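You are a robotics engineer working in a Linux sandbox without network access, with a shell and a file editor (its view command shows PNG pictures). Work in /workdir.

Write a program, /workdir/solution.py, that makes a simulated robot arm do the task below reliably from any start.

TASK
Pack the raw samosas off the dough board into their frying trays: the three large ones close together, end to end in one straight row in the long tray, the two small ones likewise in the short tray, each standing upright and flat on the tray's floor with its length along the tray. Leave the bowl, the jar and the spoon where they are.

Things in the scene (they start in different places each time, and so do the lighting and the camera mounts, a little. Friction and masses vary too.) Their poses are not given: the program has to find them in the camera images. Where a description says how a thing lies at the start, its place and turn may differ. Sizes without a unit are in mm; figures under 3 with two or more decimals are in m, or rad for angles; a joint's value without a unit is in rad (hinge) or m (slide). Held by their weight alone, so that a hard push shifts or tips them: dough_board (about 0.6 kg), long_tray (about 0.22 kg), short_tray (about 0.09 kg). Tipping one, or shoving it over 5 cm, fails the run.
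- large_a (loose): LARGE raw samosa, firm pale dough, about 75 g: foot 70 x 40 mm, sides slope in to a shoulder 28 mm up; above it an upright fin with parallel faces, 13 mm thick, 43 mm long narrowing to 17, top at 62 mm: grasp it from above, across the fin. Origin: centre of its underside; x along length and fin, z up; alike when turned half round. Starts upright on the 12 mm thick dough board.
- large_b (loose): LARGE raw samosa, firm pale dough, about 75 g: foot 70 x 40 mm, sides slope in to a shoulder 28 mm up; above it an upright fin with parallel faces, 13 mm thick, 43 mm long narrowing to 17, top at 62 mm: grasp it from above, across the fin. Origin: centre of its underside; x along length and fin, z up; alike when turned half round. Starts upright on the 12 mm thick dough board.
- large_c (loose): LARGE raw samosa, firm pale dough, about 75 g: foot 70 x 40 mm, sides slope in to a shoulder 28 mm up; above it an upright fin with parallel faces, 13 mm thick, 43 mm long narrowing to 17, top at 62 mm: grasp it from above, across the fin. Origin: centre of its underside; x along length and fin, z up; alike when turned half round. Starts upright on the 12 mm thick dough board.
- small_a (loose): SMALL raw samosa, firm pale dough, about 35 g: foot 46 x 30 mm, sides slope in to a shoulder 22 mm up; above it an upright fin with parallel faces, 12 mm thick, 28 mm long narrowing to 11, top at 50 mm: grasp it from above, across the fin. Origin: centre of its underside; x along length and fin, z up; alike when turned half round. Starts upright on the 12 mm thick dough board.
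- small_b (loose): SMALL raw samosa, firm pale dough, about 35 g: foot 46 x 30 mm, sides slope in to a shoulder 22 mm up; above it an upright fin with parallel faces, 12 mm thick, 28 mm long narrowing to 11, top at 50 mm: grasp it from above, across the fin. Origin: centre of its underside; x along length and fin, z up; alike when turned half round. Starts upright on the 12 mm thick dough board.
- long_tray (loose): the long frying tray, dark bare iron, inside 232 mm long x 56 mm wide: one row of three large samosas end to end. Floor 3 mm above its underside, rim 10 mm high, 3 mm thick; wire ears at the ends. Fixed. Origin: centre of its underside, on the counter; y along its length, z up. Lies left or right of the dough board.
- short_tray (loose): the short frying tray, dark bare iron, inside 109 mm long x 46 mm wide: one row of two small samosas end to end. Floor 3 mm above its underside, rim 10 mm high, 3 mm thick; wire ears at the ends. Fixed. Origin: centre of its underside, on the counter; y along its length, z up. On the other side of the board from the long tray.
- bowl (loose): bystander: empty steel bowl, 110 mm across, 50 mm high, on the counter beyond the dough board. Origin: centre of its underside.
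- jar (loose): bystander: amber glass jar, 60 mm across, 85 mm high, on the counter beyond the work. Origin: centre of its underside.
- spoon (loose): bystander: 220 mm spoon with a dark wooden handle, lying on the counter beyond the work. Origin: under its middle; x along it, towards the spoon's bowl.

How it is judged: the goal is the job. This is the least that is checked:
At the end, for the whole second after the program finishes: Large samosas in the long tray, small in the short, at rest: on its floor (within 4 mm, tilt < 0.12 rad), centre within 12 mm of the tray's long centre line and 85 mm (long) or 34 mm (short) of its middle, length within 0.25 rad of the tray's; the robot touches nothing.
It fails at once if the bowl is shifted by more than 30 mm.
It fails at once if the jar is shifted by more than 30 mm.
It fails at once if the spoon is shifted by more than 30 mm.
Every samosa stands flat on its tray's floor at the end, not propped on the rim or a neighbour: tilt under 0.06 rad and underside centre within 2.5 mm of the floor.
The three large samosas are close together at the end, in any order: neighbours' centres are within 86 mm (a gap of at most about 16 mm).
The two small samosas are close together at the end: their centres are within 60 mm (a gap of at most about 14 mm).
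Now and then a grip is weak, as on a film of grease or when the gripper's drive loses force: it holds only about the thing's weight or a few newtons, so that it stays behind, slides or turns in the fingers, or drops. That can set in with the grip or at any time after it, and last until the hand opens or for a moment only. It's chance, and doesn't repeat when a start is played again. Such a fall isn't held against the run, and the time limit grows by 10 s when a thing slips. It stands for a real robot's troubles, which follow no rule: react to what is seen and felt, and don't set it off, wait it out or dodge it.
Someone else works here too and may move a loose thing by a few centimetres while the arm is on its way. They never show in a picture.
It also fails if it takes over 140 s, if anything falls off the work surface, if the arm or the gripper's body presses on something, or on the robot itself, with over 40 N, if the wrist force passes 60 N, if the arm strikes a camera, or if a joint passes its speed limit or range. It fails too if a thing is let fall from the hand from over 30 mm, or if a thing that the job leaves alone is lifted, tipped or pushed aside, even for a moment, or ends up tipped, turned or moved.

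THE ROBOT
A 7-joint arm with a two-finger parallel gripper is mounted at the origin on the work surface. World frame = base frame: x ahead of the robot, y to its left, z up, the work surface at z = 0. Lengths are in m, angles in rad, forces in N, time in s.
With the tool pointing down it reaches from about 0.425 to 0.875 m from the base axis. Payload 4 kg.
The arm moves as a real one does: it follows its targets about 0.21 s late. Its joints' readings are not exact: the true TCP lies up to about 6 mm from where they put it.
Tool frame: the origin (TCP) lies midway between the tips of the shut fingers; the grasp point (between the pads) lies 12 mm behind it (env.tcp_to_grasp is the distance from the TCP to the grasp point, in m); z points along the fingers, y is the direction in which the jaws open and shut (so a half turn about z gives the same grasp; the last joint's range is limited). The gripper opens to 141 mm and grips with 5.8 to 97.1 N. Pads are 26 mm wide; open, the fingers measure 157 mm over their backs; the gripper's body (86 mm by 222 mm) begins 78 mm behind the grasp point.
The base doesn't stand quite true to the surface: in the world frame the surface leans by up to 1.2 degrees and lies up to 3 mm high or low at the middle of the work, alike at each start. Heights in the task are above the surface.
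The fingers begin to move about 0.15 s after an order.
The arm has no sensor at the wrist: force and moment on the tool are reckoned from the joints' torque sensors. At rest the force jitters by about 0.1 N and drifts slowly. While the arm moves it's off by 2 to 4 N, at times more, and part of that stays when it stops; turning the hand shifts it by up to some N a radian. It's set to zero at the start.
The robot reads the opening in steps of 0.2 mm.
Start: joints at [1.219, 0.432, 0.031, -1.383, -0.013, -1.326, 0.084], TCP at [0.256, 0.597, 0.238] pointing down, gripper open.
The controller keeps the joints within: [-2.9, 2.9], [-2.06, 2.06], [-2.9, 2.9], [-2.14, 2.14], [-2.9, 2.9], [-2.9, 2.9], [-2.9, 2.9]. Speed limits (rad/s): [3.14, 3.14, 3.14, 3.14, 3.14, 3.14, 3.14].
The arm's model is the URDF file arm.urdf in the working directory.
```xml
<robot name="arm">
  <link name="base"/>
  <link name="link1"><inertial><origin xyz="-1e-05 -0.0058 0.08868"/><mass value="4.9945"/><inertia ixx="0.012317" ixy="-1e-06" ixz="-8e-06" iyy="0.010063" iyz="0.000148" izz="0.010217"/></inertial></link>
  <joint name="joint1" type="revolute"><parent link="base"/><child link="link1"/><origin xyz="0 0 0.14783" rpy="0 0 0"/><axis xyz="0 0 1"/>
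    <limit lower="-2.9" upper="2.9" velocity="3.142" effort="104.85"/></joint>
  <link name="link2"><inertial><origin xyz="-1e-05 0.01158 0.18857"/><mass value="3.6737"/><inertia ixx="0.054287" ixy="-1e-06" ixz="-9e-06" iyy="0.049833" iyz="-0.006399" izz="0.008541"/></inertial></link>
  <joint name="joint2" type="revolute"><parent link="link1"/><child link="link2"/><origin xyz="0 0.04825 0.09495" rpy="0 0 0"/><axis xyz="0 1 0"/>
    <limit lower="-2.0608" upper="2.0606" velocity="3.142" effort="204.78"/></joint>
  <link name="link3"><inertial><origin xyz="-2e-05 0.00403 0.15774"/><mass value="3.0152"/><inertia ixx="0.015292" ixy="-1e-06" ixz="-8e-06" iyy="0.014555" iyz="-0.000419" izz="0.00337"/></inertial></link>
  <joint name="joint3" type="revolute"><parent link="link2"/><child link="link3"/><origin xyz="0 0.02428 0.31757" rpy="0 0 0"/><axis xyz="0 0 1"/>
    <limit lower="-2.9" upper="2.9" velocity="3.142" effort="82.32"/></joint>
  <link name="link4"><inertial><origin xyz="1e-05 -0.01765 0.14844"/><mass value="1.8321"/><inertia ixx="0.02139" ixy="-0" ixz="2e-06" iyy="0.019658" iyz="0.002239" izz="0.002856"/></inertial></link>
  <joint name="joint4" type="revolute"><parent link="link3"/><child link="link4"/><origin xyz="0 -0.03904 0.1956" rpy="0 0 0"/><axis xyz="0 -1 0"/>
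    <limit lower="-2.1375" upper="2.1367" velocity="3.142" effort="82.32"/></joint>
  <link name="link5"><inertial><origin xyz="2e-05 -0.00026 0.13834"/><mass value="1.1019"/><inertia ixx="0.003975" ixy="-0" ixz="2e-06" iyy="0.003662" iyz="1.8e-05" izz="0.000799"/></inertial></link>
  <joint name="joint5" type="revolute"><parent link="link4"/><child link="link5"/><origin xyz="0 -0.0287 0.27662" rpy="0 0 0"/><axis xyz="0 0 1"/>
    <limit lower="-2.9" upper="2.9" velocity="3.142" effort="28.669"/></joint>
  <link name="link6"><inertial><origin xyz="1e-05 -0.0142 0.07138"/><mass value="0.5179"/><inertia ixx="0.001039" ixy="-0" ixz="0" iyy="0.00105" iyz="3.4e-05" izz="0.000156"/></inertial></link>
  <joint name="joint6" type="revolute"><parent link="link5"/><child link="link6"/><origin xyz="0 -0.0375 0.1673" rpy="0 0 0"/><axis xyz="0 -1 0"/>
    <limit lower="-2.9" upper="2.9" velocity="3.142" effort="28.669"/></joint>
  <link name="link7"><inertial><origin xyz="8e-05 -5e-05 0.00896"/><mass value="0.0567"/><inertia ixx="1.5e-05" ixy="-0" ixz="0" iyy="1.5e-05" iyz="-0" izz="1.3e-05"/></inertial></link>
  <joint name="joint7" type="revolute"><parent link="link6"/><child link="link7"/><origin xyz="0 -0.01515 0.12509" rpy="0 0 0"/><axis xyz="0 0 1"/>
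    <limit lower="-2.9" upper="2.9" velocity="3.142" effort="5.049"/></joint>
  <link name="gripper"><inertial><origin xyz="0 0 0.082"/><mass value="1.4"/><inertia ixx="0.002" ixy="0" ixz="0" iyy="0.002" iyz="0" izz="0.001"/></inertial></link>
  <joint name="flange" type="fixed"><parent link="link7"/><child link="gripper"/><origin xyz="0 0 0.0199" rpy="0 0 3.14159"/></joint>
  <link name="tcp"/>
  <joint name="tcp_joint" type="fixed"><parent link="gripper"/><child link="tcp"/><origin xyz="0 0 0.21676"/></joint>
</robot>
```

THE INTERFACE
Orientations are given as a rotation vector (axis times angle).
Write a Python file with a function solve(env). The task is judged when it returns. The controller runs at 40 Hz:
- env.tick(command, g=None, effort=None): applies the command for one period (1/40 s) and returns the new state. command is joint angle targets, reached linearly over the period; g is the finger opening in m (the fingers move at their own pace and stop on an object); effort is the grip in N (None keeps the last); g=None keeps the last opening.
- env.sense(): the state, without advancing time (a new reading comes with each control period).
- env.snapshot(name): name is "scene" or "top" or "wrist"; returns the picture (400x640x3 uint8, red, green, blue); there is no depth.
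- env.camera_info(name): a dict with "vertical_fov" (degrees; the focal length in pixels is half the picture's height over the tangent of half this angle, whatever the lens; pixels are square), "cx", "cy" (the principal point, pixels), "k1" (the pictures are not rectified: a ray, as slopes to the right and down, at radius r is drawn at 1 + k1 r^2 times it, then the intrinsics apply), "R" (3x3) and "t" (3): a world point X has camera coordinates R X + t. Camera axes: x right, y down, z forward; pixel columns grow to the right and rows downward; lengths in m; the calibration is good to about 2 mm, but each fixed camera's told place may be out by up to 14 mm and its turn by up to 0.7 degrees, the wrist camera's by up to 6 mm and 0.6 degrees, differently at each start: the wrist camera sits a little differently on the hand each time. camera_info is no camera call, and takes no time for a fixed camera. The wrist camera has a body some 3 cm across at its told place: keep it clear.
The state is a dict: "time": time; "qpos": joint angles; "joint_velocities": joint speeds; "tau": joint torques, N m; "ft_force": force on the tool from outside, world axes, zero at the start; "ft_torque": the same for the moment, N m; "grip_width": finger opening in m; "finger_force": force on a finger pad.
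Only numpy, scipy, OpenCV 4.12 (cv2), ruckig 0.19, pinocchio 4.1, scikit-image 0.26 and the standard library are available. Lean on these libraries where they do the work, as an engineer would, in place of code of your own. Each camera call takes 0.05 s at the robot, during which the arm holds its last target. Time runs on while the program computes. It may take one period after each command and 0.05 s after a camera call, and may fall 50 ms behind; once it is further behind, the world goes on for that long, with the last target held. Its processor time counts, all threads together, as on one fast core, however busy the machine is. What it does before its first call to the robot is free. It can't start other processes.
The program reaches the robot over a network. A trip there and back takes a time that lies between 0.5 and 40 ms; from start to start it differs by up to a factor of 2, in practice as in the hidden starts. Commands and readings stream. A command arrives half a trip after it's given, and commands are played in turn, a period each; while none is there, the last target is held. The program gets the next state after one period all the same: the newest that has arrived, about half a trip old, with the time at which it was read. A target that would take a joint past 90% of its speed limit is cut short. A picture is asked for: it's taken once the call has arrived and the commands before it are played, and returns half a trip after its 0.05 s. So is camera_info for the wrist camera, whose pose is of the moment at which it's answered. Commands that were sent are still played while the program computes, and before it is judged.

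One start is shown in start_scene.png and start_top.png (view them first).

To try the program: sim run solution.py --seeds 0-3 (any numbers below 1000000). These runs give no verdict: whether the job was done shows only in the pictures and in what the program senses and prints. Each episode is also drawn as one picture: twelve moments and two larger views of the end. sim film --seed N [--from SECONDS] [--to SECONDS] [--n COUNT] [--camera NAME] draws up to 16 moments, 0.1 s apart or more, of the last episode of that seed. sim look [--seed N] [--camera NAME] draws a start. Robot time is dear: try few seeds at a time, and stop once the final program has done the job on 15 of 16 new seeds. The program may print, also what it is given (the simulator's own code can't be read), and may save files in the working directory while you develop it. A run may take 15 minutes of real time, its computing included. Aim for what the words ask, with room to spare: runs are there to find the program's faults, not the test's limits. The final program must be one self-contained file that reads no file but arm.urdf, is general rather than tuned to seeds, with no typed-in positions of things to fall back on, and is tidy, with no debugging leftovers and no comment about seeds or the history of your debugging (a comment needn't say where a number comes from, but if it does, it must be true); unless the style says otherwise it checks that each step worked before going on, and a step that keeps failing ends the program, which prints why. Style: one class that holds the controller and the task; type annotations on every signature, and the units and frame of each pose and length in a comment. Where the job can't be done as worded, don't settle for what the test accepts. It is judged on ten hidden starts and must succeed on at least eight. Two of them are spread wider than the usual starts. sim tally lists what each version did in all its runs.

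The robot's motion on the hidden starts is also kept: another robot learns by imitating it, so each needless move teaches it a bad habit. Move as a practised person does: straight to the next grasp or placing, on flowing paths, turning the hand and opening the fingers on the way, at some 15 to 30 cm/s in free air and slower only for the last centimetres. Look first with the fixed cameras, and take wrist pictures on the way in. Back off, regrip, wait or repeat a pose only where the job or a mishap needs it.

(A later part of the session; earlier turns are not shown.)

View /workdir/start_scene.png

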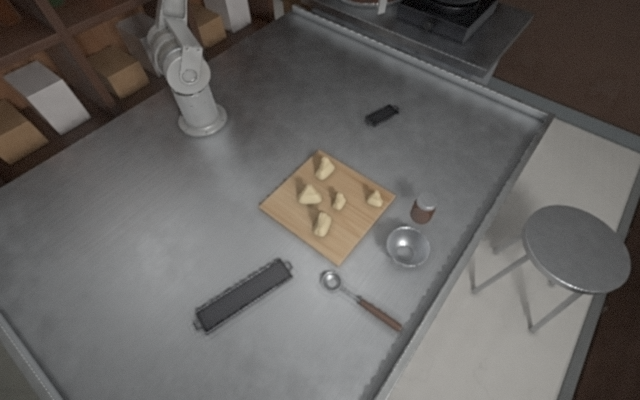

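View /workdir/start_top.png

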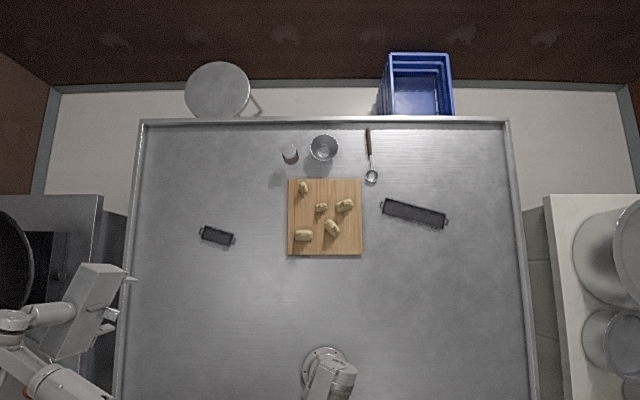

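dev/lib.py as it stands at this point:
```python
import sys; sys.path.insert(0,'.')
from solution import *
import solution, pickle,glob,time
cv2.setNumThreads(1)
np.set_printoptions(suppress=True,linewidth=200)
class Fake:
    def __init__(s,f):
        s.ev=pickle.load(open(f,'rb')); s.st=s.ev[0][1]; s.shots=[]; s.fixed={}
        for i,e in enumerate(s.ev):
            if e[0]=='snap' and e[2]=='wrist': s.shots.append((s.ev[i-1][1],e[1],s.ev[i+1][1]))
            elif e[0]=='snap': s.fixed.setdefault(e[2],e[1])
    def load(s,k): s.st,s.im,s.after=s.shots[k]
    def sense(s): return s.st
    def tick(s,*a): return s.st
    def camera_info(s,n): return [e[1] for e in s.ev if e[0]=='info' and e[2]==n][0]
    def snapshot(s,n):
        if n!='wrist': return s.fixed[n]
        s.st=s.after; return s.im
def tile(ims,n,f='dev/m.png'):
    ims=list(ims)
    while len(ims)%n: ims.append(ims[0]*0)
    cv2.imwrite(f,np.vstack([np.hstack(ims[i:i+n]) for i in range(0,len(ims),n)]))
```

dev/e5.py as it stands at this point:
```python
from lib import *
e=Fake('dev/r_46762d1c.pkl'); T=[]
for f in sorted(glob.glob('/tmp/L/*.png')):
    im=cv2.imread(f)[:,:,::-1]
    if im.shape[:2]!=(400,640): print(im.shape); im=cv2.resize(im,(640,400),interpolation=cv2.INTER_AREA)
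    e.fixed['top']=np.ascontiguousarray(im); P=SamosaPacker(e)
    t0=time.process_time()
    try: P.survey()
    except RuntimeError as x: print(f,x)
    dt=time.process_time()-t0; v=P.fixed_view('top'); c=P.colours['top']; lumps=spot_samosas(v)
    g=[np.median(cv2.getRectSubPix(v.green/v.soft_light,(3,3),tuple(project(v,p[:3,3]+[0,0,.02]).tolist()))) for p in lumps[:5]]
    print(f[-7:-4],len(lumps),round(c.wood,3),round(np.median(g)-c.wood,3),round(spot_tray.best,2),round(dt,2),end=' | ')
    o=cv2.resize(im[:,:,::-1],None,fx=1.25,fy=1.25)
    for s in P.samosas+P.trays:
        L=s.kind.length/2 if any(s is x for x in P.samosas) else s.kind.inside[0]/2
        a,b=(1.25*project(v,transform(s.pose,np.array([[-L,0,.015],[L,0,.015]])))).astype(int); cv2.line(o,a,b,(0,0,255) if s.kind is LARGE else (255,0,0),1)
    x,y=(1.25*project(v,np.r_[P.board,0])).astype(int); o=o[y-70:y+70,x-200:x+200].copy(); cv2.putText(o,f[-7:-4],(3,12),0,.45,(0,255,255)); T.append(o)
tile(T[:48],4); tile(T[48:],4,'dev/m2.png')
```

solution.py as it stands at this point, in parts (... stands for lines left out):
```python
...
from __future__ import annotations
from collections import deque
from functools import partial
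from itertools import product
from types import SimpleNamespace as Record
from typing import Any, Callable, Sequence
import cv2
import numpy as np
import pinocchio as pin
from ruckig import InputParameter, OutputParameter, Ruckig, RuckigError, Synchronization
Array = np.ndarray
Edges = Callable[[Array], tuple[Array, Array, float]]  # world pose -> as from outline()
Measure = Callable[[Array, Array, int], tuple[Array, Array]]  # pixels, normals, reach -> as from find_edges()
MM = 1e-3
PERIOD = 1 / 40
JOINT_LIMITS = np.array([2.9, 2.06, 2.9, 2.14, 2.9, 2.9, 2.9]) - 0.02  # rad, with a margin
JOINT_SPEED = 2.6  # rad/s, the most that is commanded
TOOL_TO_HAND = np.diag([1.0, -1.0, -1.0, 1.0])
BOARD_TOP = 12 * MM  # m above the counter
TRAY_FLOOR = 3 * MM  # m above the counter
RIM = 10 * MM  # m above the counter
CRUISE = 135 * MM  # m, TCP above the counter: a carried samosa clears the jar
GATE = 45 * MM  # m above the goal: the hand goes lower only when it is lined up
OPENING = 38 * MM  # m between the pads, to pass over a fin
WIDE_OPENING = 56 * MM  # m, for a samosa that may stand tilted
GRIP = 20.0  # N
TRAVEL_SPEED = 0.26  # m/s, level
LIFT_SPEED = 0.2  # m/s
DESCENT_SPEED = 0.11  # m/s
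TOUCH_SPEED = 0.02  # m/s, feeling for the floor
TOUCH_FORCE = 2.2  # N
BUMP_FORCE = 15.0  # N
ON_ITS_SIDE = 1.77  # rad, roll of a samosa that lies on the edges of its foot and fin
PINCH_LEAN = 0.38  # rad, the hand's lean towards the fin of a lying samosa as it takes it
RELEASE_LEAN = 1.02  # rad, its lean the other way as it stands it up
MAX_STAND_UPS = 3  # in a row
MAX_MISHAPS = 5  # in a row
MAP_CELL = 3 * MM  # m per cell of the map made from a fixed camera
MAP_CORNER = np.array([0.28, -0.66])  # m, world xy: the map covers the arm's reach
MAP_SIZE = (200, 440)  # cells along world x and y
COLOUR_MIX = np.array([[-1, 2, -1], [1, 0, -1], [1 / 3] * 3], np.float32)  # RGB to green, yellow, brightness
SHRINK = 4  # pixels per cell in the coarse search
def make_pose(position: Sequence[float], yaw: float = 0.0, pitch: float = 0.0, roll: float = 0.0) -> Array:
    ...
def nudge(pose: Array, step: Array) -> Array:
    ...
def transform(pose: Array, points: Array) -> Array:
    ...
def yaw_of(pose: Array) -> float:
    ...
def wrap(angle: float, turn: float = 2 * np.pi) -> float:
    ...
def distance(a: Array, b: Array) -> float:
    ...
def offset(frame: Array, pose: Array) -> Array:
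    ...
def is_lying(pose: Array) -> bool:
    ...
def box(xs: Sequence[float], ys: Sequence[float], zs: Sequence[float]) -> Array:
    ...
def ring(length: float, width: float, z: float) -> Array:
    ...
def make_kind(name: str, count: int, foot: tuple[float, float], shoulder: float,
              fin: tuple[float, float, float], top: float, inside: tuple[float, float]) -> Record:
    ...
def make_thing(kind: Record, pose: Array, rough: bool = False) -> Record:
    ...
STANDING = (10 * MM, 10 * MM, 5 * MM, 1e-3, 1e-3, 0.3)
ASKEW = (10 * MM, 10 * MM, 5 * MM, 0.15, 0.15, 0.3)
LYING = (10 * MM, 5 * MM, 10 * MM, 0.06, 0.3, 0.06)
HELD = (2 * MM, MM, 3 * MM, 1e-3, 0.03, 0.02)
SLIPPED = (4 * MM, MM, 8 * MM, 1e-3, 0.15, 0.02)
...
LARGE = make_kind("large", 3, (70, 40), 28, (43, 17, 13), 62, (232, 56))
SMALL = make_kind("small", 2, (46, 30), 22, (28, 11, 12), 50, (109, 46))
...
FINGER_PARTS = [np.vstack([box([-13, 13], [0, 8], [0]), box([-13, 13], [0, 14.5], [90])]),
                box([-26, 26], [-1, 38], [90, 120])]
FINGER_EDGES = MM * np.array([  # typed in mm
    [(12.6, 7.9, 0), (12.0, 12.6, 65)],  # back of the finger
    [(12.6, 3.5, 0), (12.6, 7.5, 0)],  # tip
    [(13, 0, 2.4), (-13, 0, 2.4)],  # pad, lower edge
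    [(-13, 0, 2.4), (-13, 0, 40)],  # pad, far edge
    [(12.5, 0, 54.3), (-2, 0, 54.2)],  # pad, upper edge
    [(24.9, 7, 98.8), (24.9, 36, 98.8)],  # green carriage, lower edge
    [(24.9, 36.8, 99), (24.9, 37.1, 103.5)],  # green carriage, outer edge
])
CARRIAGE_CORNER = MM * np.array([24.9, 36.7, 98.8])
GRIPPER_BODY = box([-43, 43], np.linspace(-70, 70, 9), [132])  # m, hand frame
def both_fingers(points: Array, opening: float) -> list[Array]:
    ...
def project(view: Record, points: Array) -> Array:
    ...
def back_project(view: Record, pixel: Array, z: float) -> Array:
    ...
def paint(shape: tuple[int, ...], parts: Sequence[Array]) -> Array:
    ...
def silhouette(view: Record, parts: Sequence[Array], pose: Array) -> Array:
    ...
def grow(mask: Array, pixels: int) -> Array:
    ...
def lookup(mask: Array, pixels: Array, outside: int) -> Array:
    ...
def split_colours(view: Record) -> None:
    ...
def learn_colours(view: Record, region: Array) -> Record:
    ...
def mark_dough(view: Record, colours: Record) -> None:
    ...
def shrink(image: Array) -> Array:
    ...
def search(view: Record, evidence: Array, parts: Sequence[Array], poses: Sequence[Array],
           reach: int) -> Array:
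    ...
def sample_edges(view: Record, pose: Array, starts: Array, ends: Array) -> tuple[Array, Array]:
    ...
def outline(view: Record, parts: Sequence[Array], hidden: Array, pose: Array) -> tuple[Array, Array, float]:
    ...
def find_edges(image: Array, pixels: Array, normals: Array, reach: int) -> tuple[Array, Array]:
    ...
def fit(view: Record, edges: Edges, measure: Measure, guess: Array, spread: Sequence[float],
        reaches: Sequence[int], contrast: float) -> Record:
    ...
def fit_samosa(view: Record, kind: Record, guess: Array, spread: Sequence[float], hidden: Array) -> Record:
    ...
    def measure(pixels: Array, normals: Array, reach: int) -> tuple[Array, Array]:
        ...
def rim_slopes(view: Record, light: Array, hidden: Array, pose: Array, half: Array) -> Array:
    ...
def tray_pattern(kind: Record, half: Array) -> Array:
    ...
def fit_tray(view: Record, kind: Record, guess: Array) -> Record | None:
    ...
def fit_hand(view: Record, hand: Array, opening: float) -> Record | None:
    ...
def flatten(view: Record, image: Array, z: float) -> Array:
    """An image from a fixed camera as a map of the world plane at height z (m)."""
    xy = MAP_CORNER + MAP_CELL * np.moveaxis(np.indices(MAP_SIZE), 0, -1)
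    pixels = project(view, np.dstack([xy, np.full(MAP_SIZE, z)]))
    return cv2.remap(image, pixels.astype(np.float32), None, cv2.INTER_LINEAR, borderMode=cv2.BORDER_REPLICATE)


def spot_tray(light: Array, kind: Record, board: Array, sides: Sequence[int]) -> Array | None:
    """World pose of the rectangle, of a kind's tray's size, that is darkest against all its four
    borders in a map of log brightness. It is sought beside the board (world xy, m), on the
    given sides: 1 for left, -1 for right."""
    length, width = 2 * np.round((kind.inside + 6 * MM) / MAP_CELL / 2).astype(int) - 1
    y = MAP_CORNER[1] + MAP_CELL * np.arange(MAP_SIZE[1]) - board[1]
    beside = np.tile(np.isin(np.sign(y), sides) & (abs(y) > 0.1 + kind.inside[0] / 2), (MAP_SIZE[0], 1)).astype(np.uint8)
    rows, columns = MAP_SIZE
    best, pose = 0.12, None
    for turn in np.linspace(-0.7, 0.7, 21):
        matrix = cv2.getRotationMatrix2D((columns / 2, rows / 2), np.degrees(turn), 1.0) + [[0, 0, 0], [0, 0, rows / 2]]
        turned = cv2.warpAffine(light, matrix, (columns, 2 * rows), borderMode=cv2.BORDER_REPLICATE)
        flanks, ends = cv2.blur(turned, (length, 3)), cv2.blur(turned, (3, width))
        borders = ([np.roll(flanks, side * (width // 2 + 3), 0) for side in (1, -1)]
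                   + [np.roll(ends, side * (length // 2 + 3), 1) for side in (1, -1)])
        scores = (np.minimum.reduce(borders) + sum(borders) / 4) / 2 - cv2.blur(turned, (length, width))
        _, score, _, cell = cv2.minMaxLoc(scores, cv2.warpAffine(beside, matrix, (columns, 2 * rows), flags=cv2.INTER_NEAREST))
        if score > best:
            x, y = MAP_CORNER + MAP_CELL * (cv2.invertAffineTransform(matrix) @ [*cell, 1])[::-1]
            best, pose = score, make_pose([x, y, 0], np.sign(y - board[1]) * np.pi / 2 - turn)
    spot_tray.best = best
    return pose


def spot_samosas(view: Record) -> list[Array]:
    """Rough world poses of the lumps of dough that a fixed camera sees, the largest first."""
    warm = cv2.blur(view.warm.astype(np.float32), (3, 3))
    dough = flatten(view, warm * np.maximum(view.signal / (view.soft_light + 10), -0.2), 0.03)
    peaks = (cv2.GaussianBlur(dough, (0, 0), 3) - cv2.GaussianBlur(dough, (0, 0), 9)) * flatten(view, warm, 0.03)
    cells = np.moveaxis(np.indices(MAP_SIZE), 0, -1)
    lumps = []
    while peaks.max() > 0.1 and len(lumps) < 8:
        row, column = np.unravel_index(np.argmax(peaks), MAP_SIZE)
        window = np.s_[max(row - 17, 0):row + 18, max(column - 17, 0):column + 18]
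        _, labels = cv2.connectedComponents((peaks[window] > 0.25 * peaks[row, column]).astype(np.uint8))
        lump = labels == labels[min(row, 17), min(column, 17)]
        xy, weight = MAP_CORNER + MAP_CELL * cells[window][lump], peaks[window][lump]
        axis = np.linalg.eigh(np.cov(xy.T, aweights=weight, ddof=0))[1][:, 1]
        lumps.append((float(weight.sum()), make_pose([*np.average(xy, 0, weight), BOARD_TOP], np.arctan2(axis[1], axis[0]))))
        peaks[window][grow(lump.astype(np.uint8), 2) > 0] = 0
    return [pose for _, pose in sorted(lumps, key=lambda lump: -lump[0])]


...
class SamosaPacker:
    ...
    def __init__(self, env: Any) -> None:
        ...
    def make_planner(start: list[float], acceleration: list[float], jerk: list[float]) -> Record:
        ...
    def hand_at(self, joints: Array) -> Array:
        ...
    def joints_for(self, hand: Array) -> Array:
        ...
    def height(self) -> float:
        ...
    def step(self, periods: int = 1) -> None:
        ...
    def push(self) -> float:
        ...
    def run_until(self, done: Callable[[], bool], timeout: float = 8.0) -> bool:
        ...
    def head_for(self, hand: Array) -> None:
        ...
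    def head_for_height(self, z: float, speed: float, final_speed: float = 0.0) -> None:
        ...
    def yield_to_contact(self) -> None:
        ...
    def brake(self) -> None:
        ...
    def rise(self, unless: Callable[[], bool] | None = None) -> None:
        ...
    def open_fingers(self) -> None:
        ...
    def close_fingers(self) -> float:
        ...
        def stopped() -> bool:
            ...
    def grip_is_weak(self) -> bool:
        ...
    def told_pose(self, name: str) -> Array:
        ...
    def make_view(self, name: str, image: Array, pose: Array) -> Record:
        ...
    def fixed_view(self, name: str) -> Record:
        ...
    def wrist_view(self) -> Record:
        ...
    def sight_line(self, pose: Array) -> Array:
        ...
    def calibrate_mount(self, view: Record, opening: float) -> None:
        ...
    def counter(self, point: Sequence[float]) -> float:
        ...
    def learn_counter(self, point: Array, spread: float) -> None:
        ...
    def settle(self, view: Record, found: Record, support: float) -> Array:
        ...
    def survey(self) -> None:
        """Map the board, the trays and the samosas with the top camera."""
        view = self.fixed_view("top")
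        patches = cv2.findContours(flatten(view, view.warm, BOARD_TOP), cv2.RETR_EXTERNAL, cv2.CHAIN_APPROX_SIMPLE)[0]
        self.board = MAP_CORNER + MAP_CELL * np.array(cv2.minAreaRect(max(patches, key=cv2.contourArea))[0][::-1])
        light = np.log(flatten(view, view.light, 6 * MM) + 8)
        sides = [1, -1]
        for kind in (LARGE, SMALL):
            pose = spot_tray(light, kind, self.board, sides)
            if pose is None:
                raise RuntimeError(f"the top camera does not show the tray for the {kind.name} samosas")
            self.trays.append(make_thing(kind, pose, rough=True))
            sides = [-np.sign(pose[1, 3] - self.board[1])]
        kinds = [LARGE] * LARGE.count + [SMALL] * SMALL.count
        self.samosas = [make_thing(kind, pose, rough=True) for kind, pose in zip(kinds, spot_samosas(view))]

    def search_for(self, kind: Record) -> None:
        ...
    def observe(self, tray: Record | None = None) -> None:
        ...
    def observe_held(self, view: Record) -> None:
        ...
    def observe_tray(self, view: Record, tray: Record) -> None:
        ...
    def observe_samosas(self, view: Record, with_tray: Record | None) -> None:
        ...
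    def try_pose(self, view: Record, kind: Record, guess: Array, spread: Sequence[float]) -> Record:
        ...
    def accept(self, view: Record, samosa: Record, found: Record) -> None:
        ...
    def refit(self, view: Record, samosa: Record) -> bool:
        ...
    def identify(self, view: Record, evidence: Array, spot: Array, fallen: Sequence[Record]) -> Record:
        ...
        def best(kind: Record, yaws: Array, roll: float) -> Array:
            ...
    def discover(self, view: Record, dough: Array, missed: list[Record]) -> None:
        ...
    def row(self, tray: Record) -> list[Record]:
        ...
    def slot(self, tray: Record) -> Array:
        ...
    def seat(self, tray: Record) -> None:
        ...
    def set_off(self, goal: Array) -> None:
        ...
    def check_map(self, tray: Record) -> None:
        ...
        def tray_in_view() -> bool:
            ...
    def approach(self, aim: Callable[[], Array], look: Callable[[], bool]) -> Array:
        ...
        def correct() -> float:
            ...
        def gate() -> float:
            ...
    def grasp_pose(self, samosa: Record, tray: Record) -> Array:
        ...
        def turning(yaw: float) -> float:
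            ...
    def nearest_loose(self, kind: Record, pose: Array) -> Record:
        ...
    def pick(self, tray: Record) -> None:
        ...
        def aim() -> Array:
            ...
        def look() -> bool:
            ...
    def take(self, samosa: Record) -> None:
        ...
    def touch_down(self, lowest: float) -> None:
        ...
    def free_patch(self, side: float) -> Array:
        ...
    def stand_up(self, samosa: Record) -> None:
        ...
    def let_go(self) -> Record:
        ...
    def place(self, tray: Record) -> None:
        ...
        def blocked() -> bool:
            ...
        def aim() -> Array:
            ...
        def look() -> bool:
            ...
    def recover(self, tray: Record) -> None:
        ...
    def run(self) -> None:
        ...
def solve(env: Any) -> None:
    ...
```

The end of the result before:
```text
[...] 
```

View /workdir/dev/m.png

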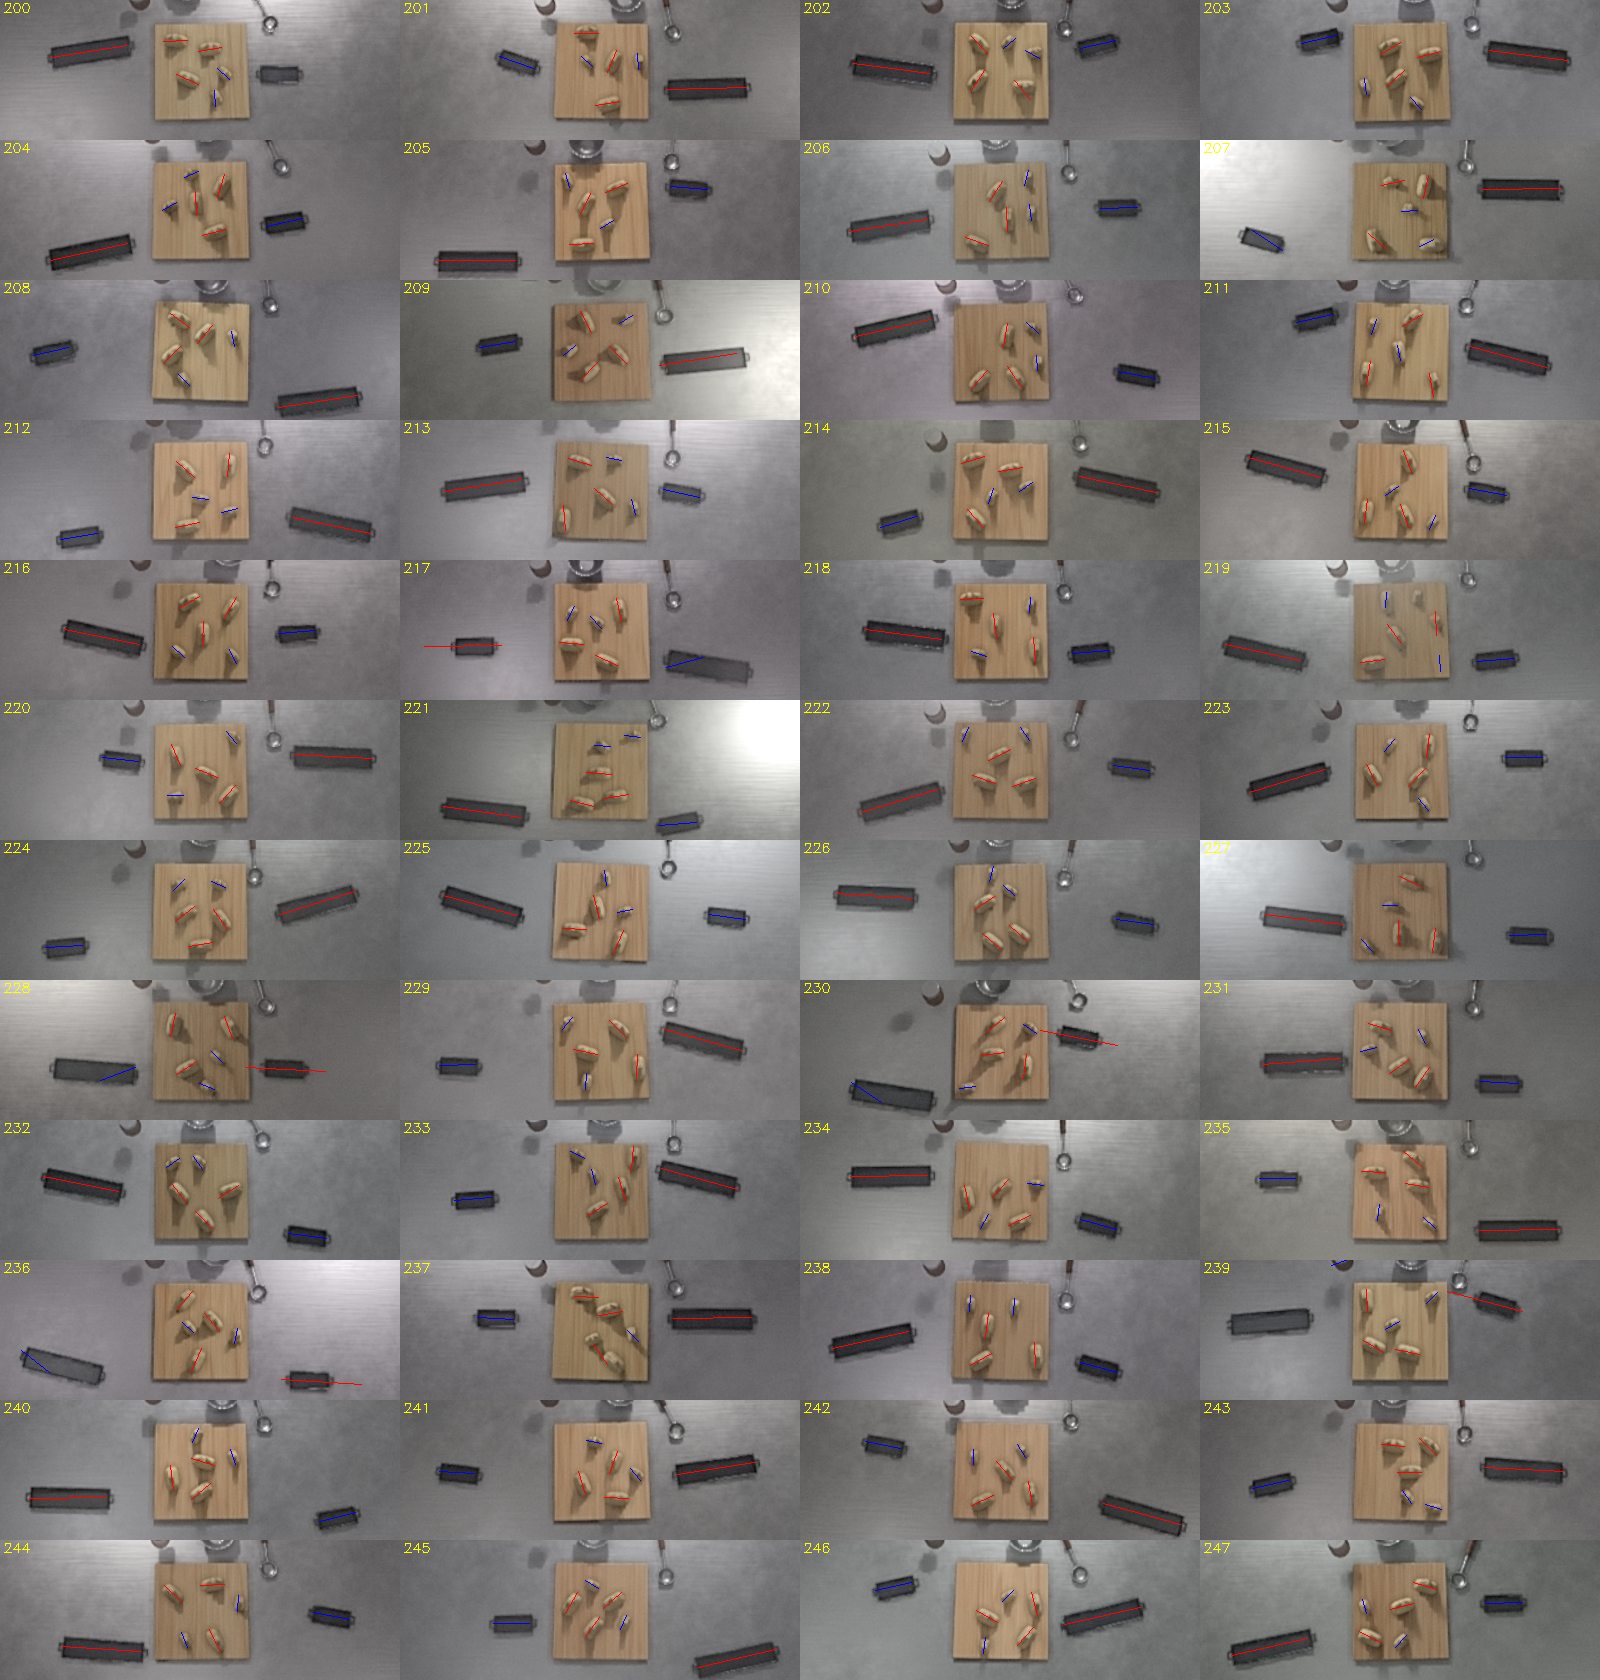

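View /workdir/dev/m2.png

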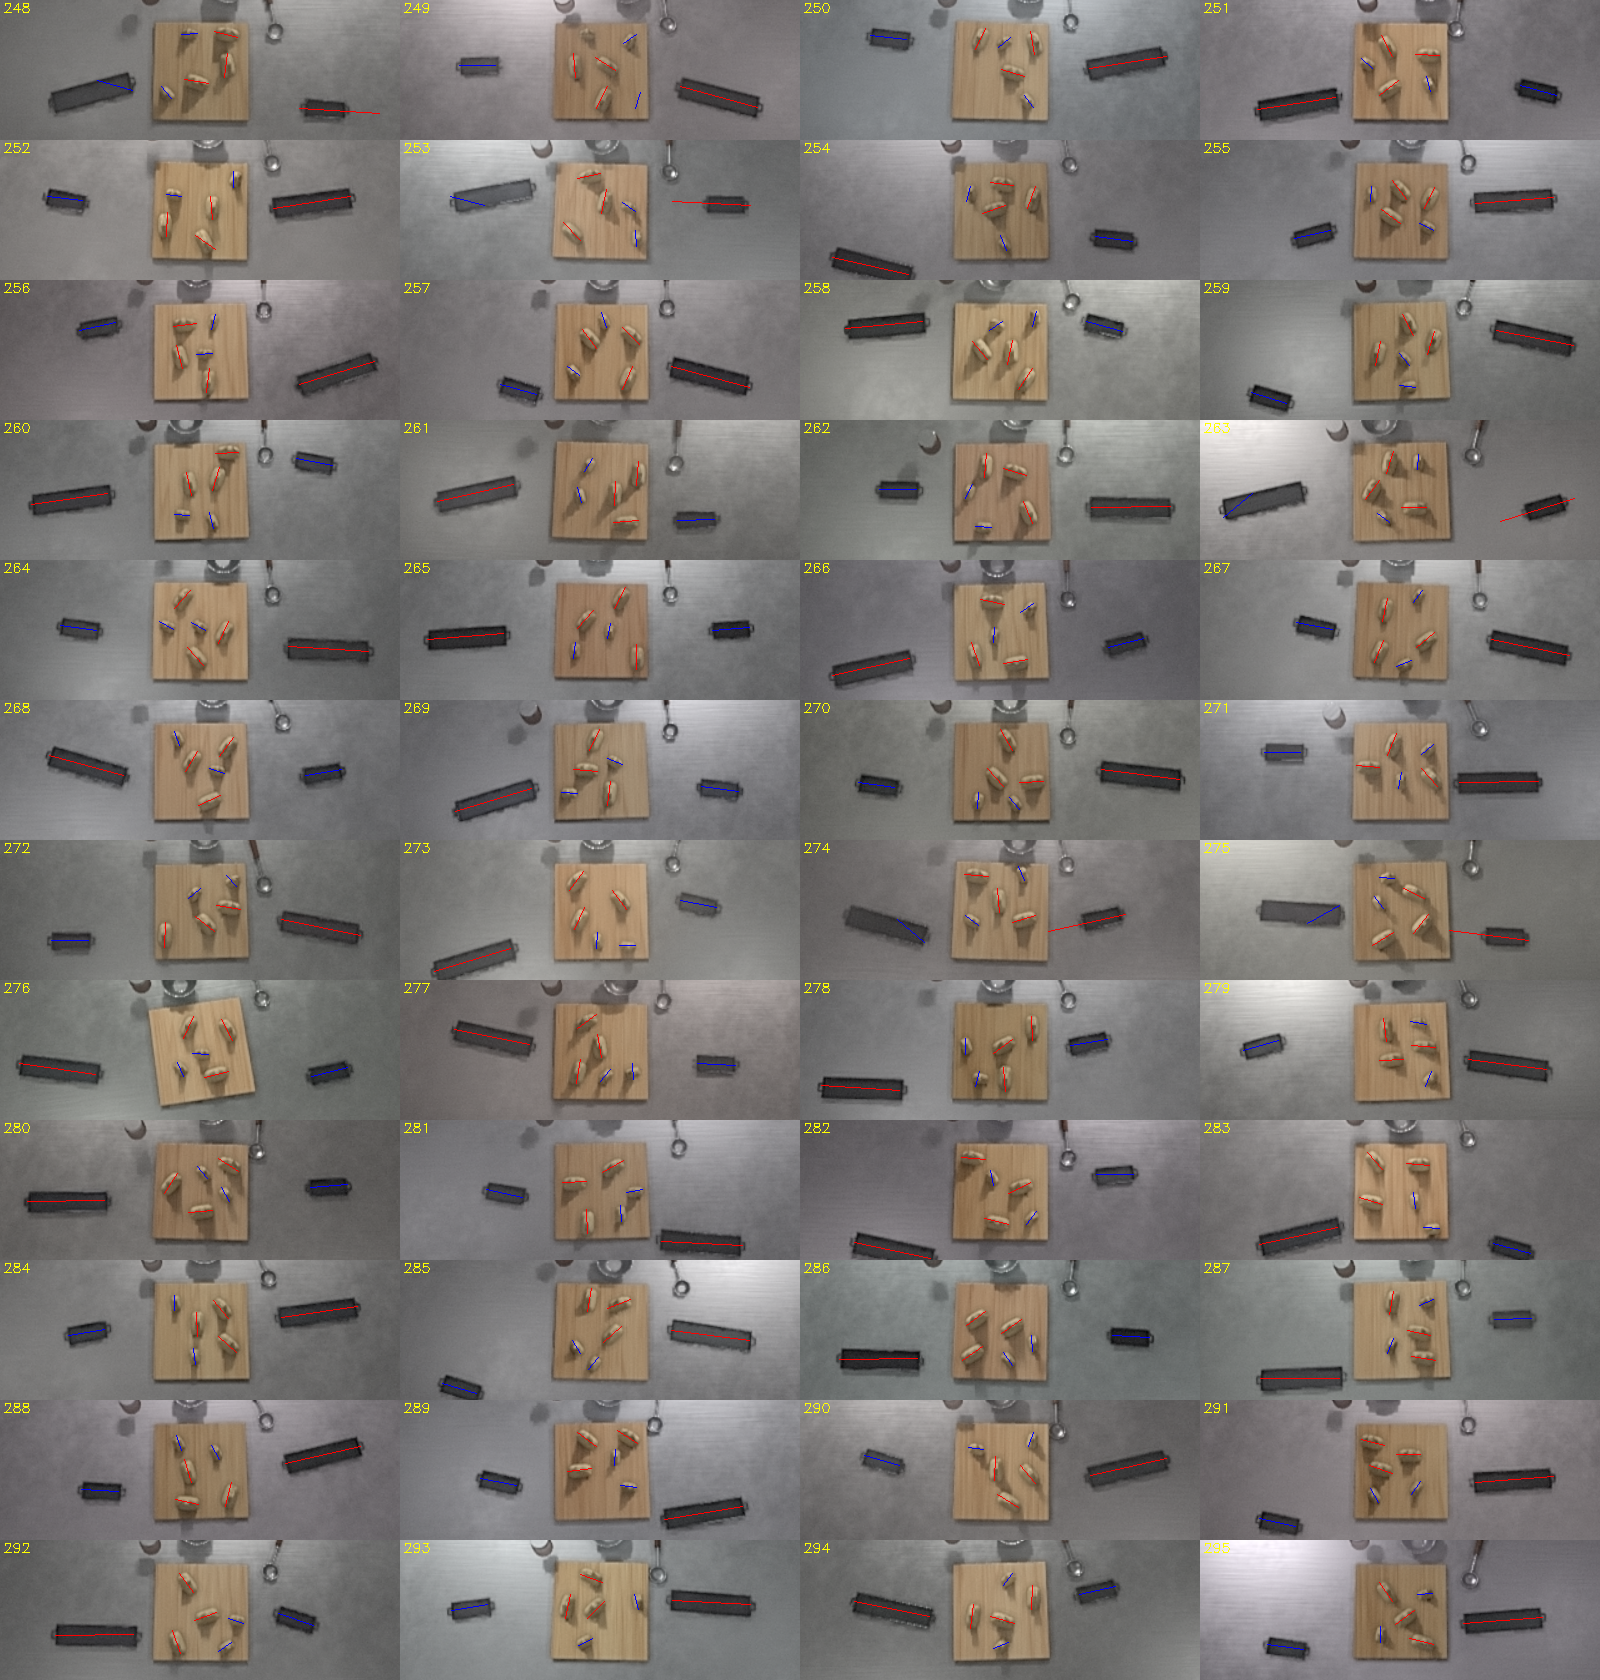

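```bash
cd /workdir && python3 - <<'E'
s=open('solution.py').read()
def cut(a,b,new):
    global s
    i=s.index(a); j=s.index(b,i); s=s[:i]+new+s[j:]
cut("def spot_tray(","def spot_samosas(",'''def spot_trays(light: Array, board: Array, side: int) -> list[Record]:
    """In a map of log brightness, to the left (side 1) or right (-1) of the board (world xy, m): for
    the long and the short tray, the world pose and score of the best dark rectangle of its size."""
    size = 200  # cells
    middle = (board + [0, 0.36 * side] - MAP_CORNER) / MAP_CELL
    x, y = MAP_CORNER[:, None, None] + MAP_CELL * np.indices(MAP_SIZE) - board[:, None, None]
    beside = ((abs(x) < 0.2) & (side * y > 0.17)).astype(np.uint8)
    found = [Record(kind=kind, pose=None, score=-np.inf) for kind in (LARGE, SMALL)]
    for turn in np.linspace(-0.7, 0.7, 25):
        to_map = np.array([[np.cos(turn), np.sin(turn)], [-np.sin(turn), np.cos(turn)]])
        to_map = np.c_[to_map, middle[::-1] - to_map @ [size / 2, size / 2]]
        turned, allowed = (cv2.warpAffine(image, to_map, (size, size), flags=cv2.WARP_INVERSE_MAP | cv2.INTER_LINEAR,
                                          borderMode=cv2.BORDER_REPLICATE) for image in (light, beside))
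        along, across = (np.tanh(0.3 * cv2.Sobel(turned, cv2.CV_32F, dx, 1 - dx, ksize=5) / 8) for dx in (1, 0))
        for tray in found:
            length, width = np.round((tray.kind.inside / 2 + 5 * MM) / MAP_CELL).astype(int)  # halves, in cells
            ends, flanks = cv2.blur(along, (3, 2 * width - 3)), cv2.blur(across, (2 * length - 3, 1))
            edges = [sign * np.roll(slopes, -sign * cells, axis) for sign in (1, -1)
                     for slopes, cells, axis in ((ends, length, 1), (flanks, width, 0))]
            _, score, _, cell = cv2.minMaxLoc(np.minimum.reduce(edges) + sum(edges) / 4, allowed)
            if score > tray.score:
                xy = MAP_CORNER + MAP_CELL * (to_map @ [*cell, 1])[::-1]
                tray.score, tray.pose = score, make_pose([*xy, 0], side * np.pi / 2 + turn)
    return found


''')
cut("        sides = [1, -1]\n","        kinds = [LARGE]",'''        left, right = (spot_trays(light, self.board, side) for side in (1, -1))
        self.dbg=[round(t.score,2) for t in left+right]
        for found in max((left[0], right[1]), (right[0], left[1]), key=lambda pair: pair[0].score + pair[1].score):
            if found.score < 0.15:
                raise RuntimeError(f"the top camera does not show the tray for the {found.kind.name} samosas")
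            self.trays.append(make_thing(found.kind, found.pose, rough=True))
''')
open('solution.py','w').write(s)
E
cat > dev/e6.py <<'E'
from lib import *
import v5
e=Fake('dev/r_46762d1c.pkl'); M=[];E=[]
for f in sorted(glob.glob('/tmp/L/*.png')):
    e.fixed['top']=np.ascontiguousarray(cv2.imread(f)[:,:,::-1]); P=SamosaPacker(e); Q=v5.SamosaPacker(e)
    t=time.process_time(); P.survey(); t=time.process_time()-t
    try: Q.survey()
    except RuntimeError: pass
    d=[(round(distance(a.pose,b.pose)*1e3),round(wrap(yaw_of(a.pose)-yaw_of(b.pose)),2)) for a,b in zip(P.trays,Q.trays)]
    a=P.dbg; m=sorted([(a[0],a[3]),(a[2],a[1])],key=sum); M.append([*m[1],sum(m[1])-sum(m[0])])
    if len(d)<2 or any(x>12 or abs(y)>.09 for x,y in d): print(f[-7:-4],d,a)
    else: E.append(d)
print(t,np.percentile(M,[0,5,50],axis=0),np.mean(E,0),np.std(E,0))
E
python3 dev/e6.py
```

```text
202 [(7, -0.08), (270, 0.17)] [0.89, 0.47, 0.34, 0.89]
208 [(2, 0.01)] [0.27, 0.94, 0.94, 0.46]
212 [(1, -0.03), (4, 0.1)] [0.26, 1.03, 0.92, 0.39]
230 [(4, -0.02), (5, -0.25)] [1.32, 0.44, 0.31, 1.0]
236 [(2, 0.01), (3, -0.12)] [1.02, 0.43, 0.39, 1.11]
239 [(4, -0.01), (276, -0.29)] [1.28, 0.41, 0.44, 1.03]
247 [(21, -0.02), (3, 0.06)] [1.01, 0.53, 0.53, 1.04]
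258 [(4, -0.02), (7, -0.2)] [1.16, 0.52, 0.42, 1.13]
260 [(1, -0.01), (1, -0.1)] [1.36, 0.42, 0.55, 1.08]
261 [(4, -0.02), (3, 0.17)] [0.92, 0.36, 0.25, 0.74]
269 [(6, 0.01), (3, -0.1)] [1.09, 0.41, 0.24, 1.05]
271 [(1, 0.0), (4, -0.12)] [0.27, 0.86, 1.21, 0.46]
273 [(5, 0.01), (339, 2.91)] [1.06, 0.37, 0.3, 0.67]
274 [(1, -0.03), (6, 0.12)] [0.73, 0.43, 0.35, 0.91]
276 [(20, 0.0), (1, -0.0)] [1.23, 0.46, 0.26, 0.97]
277 [(4, -0.01), (7, -0.17)] [1.09, 0.35, 0.26, 0.73]
290 [(2, 0.01), (4, -0.13)] [0.26, 0.85, 0.94, 0.37]
0.07815796899999938 [[0.72   0.67   0.77  ]
 [0.8175 0.815  0.9775]
 [1.06   1.05   1.37  ]] [[ 2.24050633 -0.00126582]
 [ 2.11392405 -0.00594937]] [[1.59282561 0.02883243]
 [1.78593196 0.04042555]]
```

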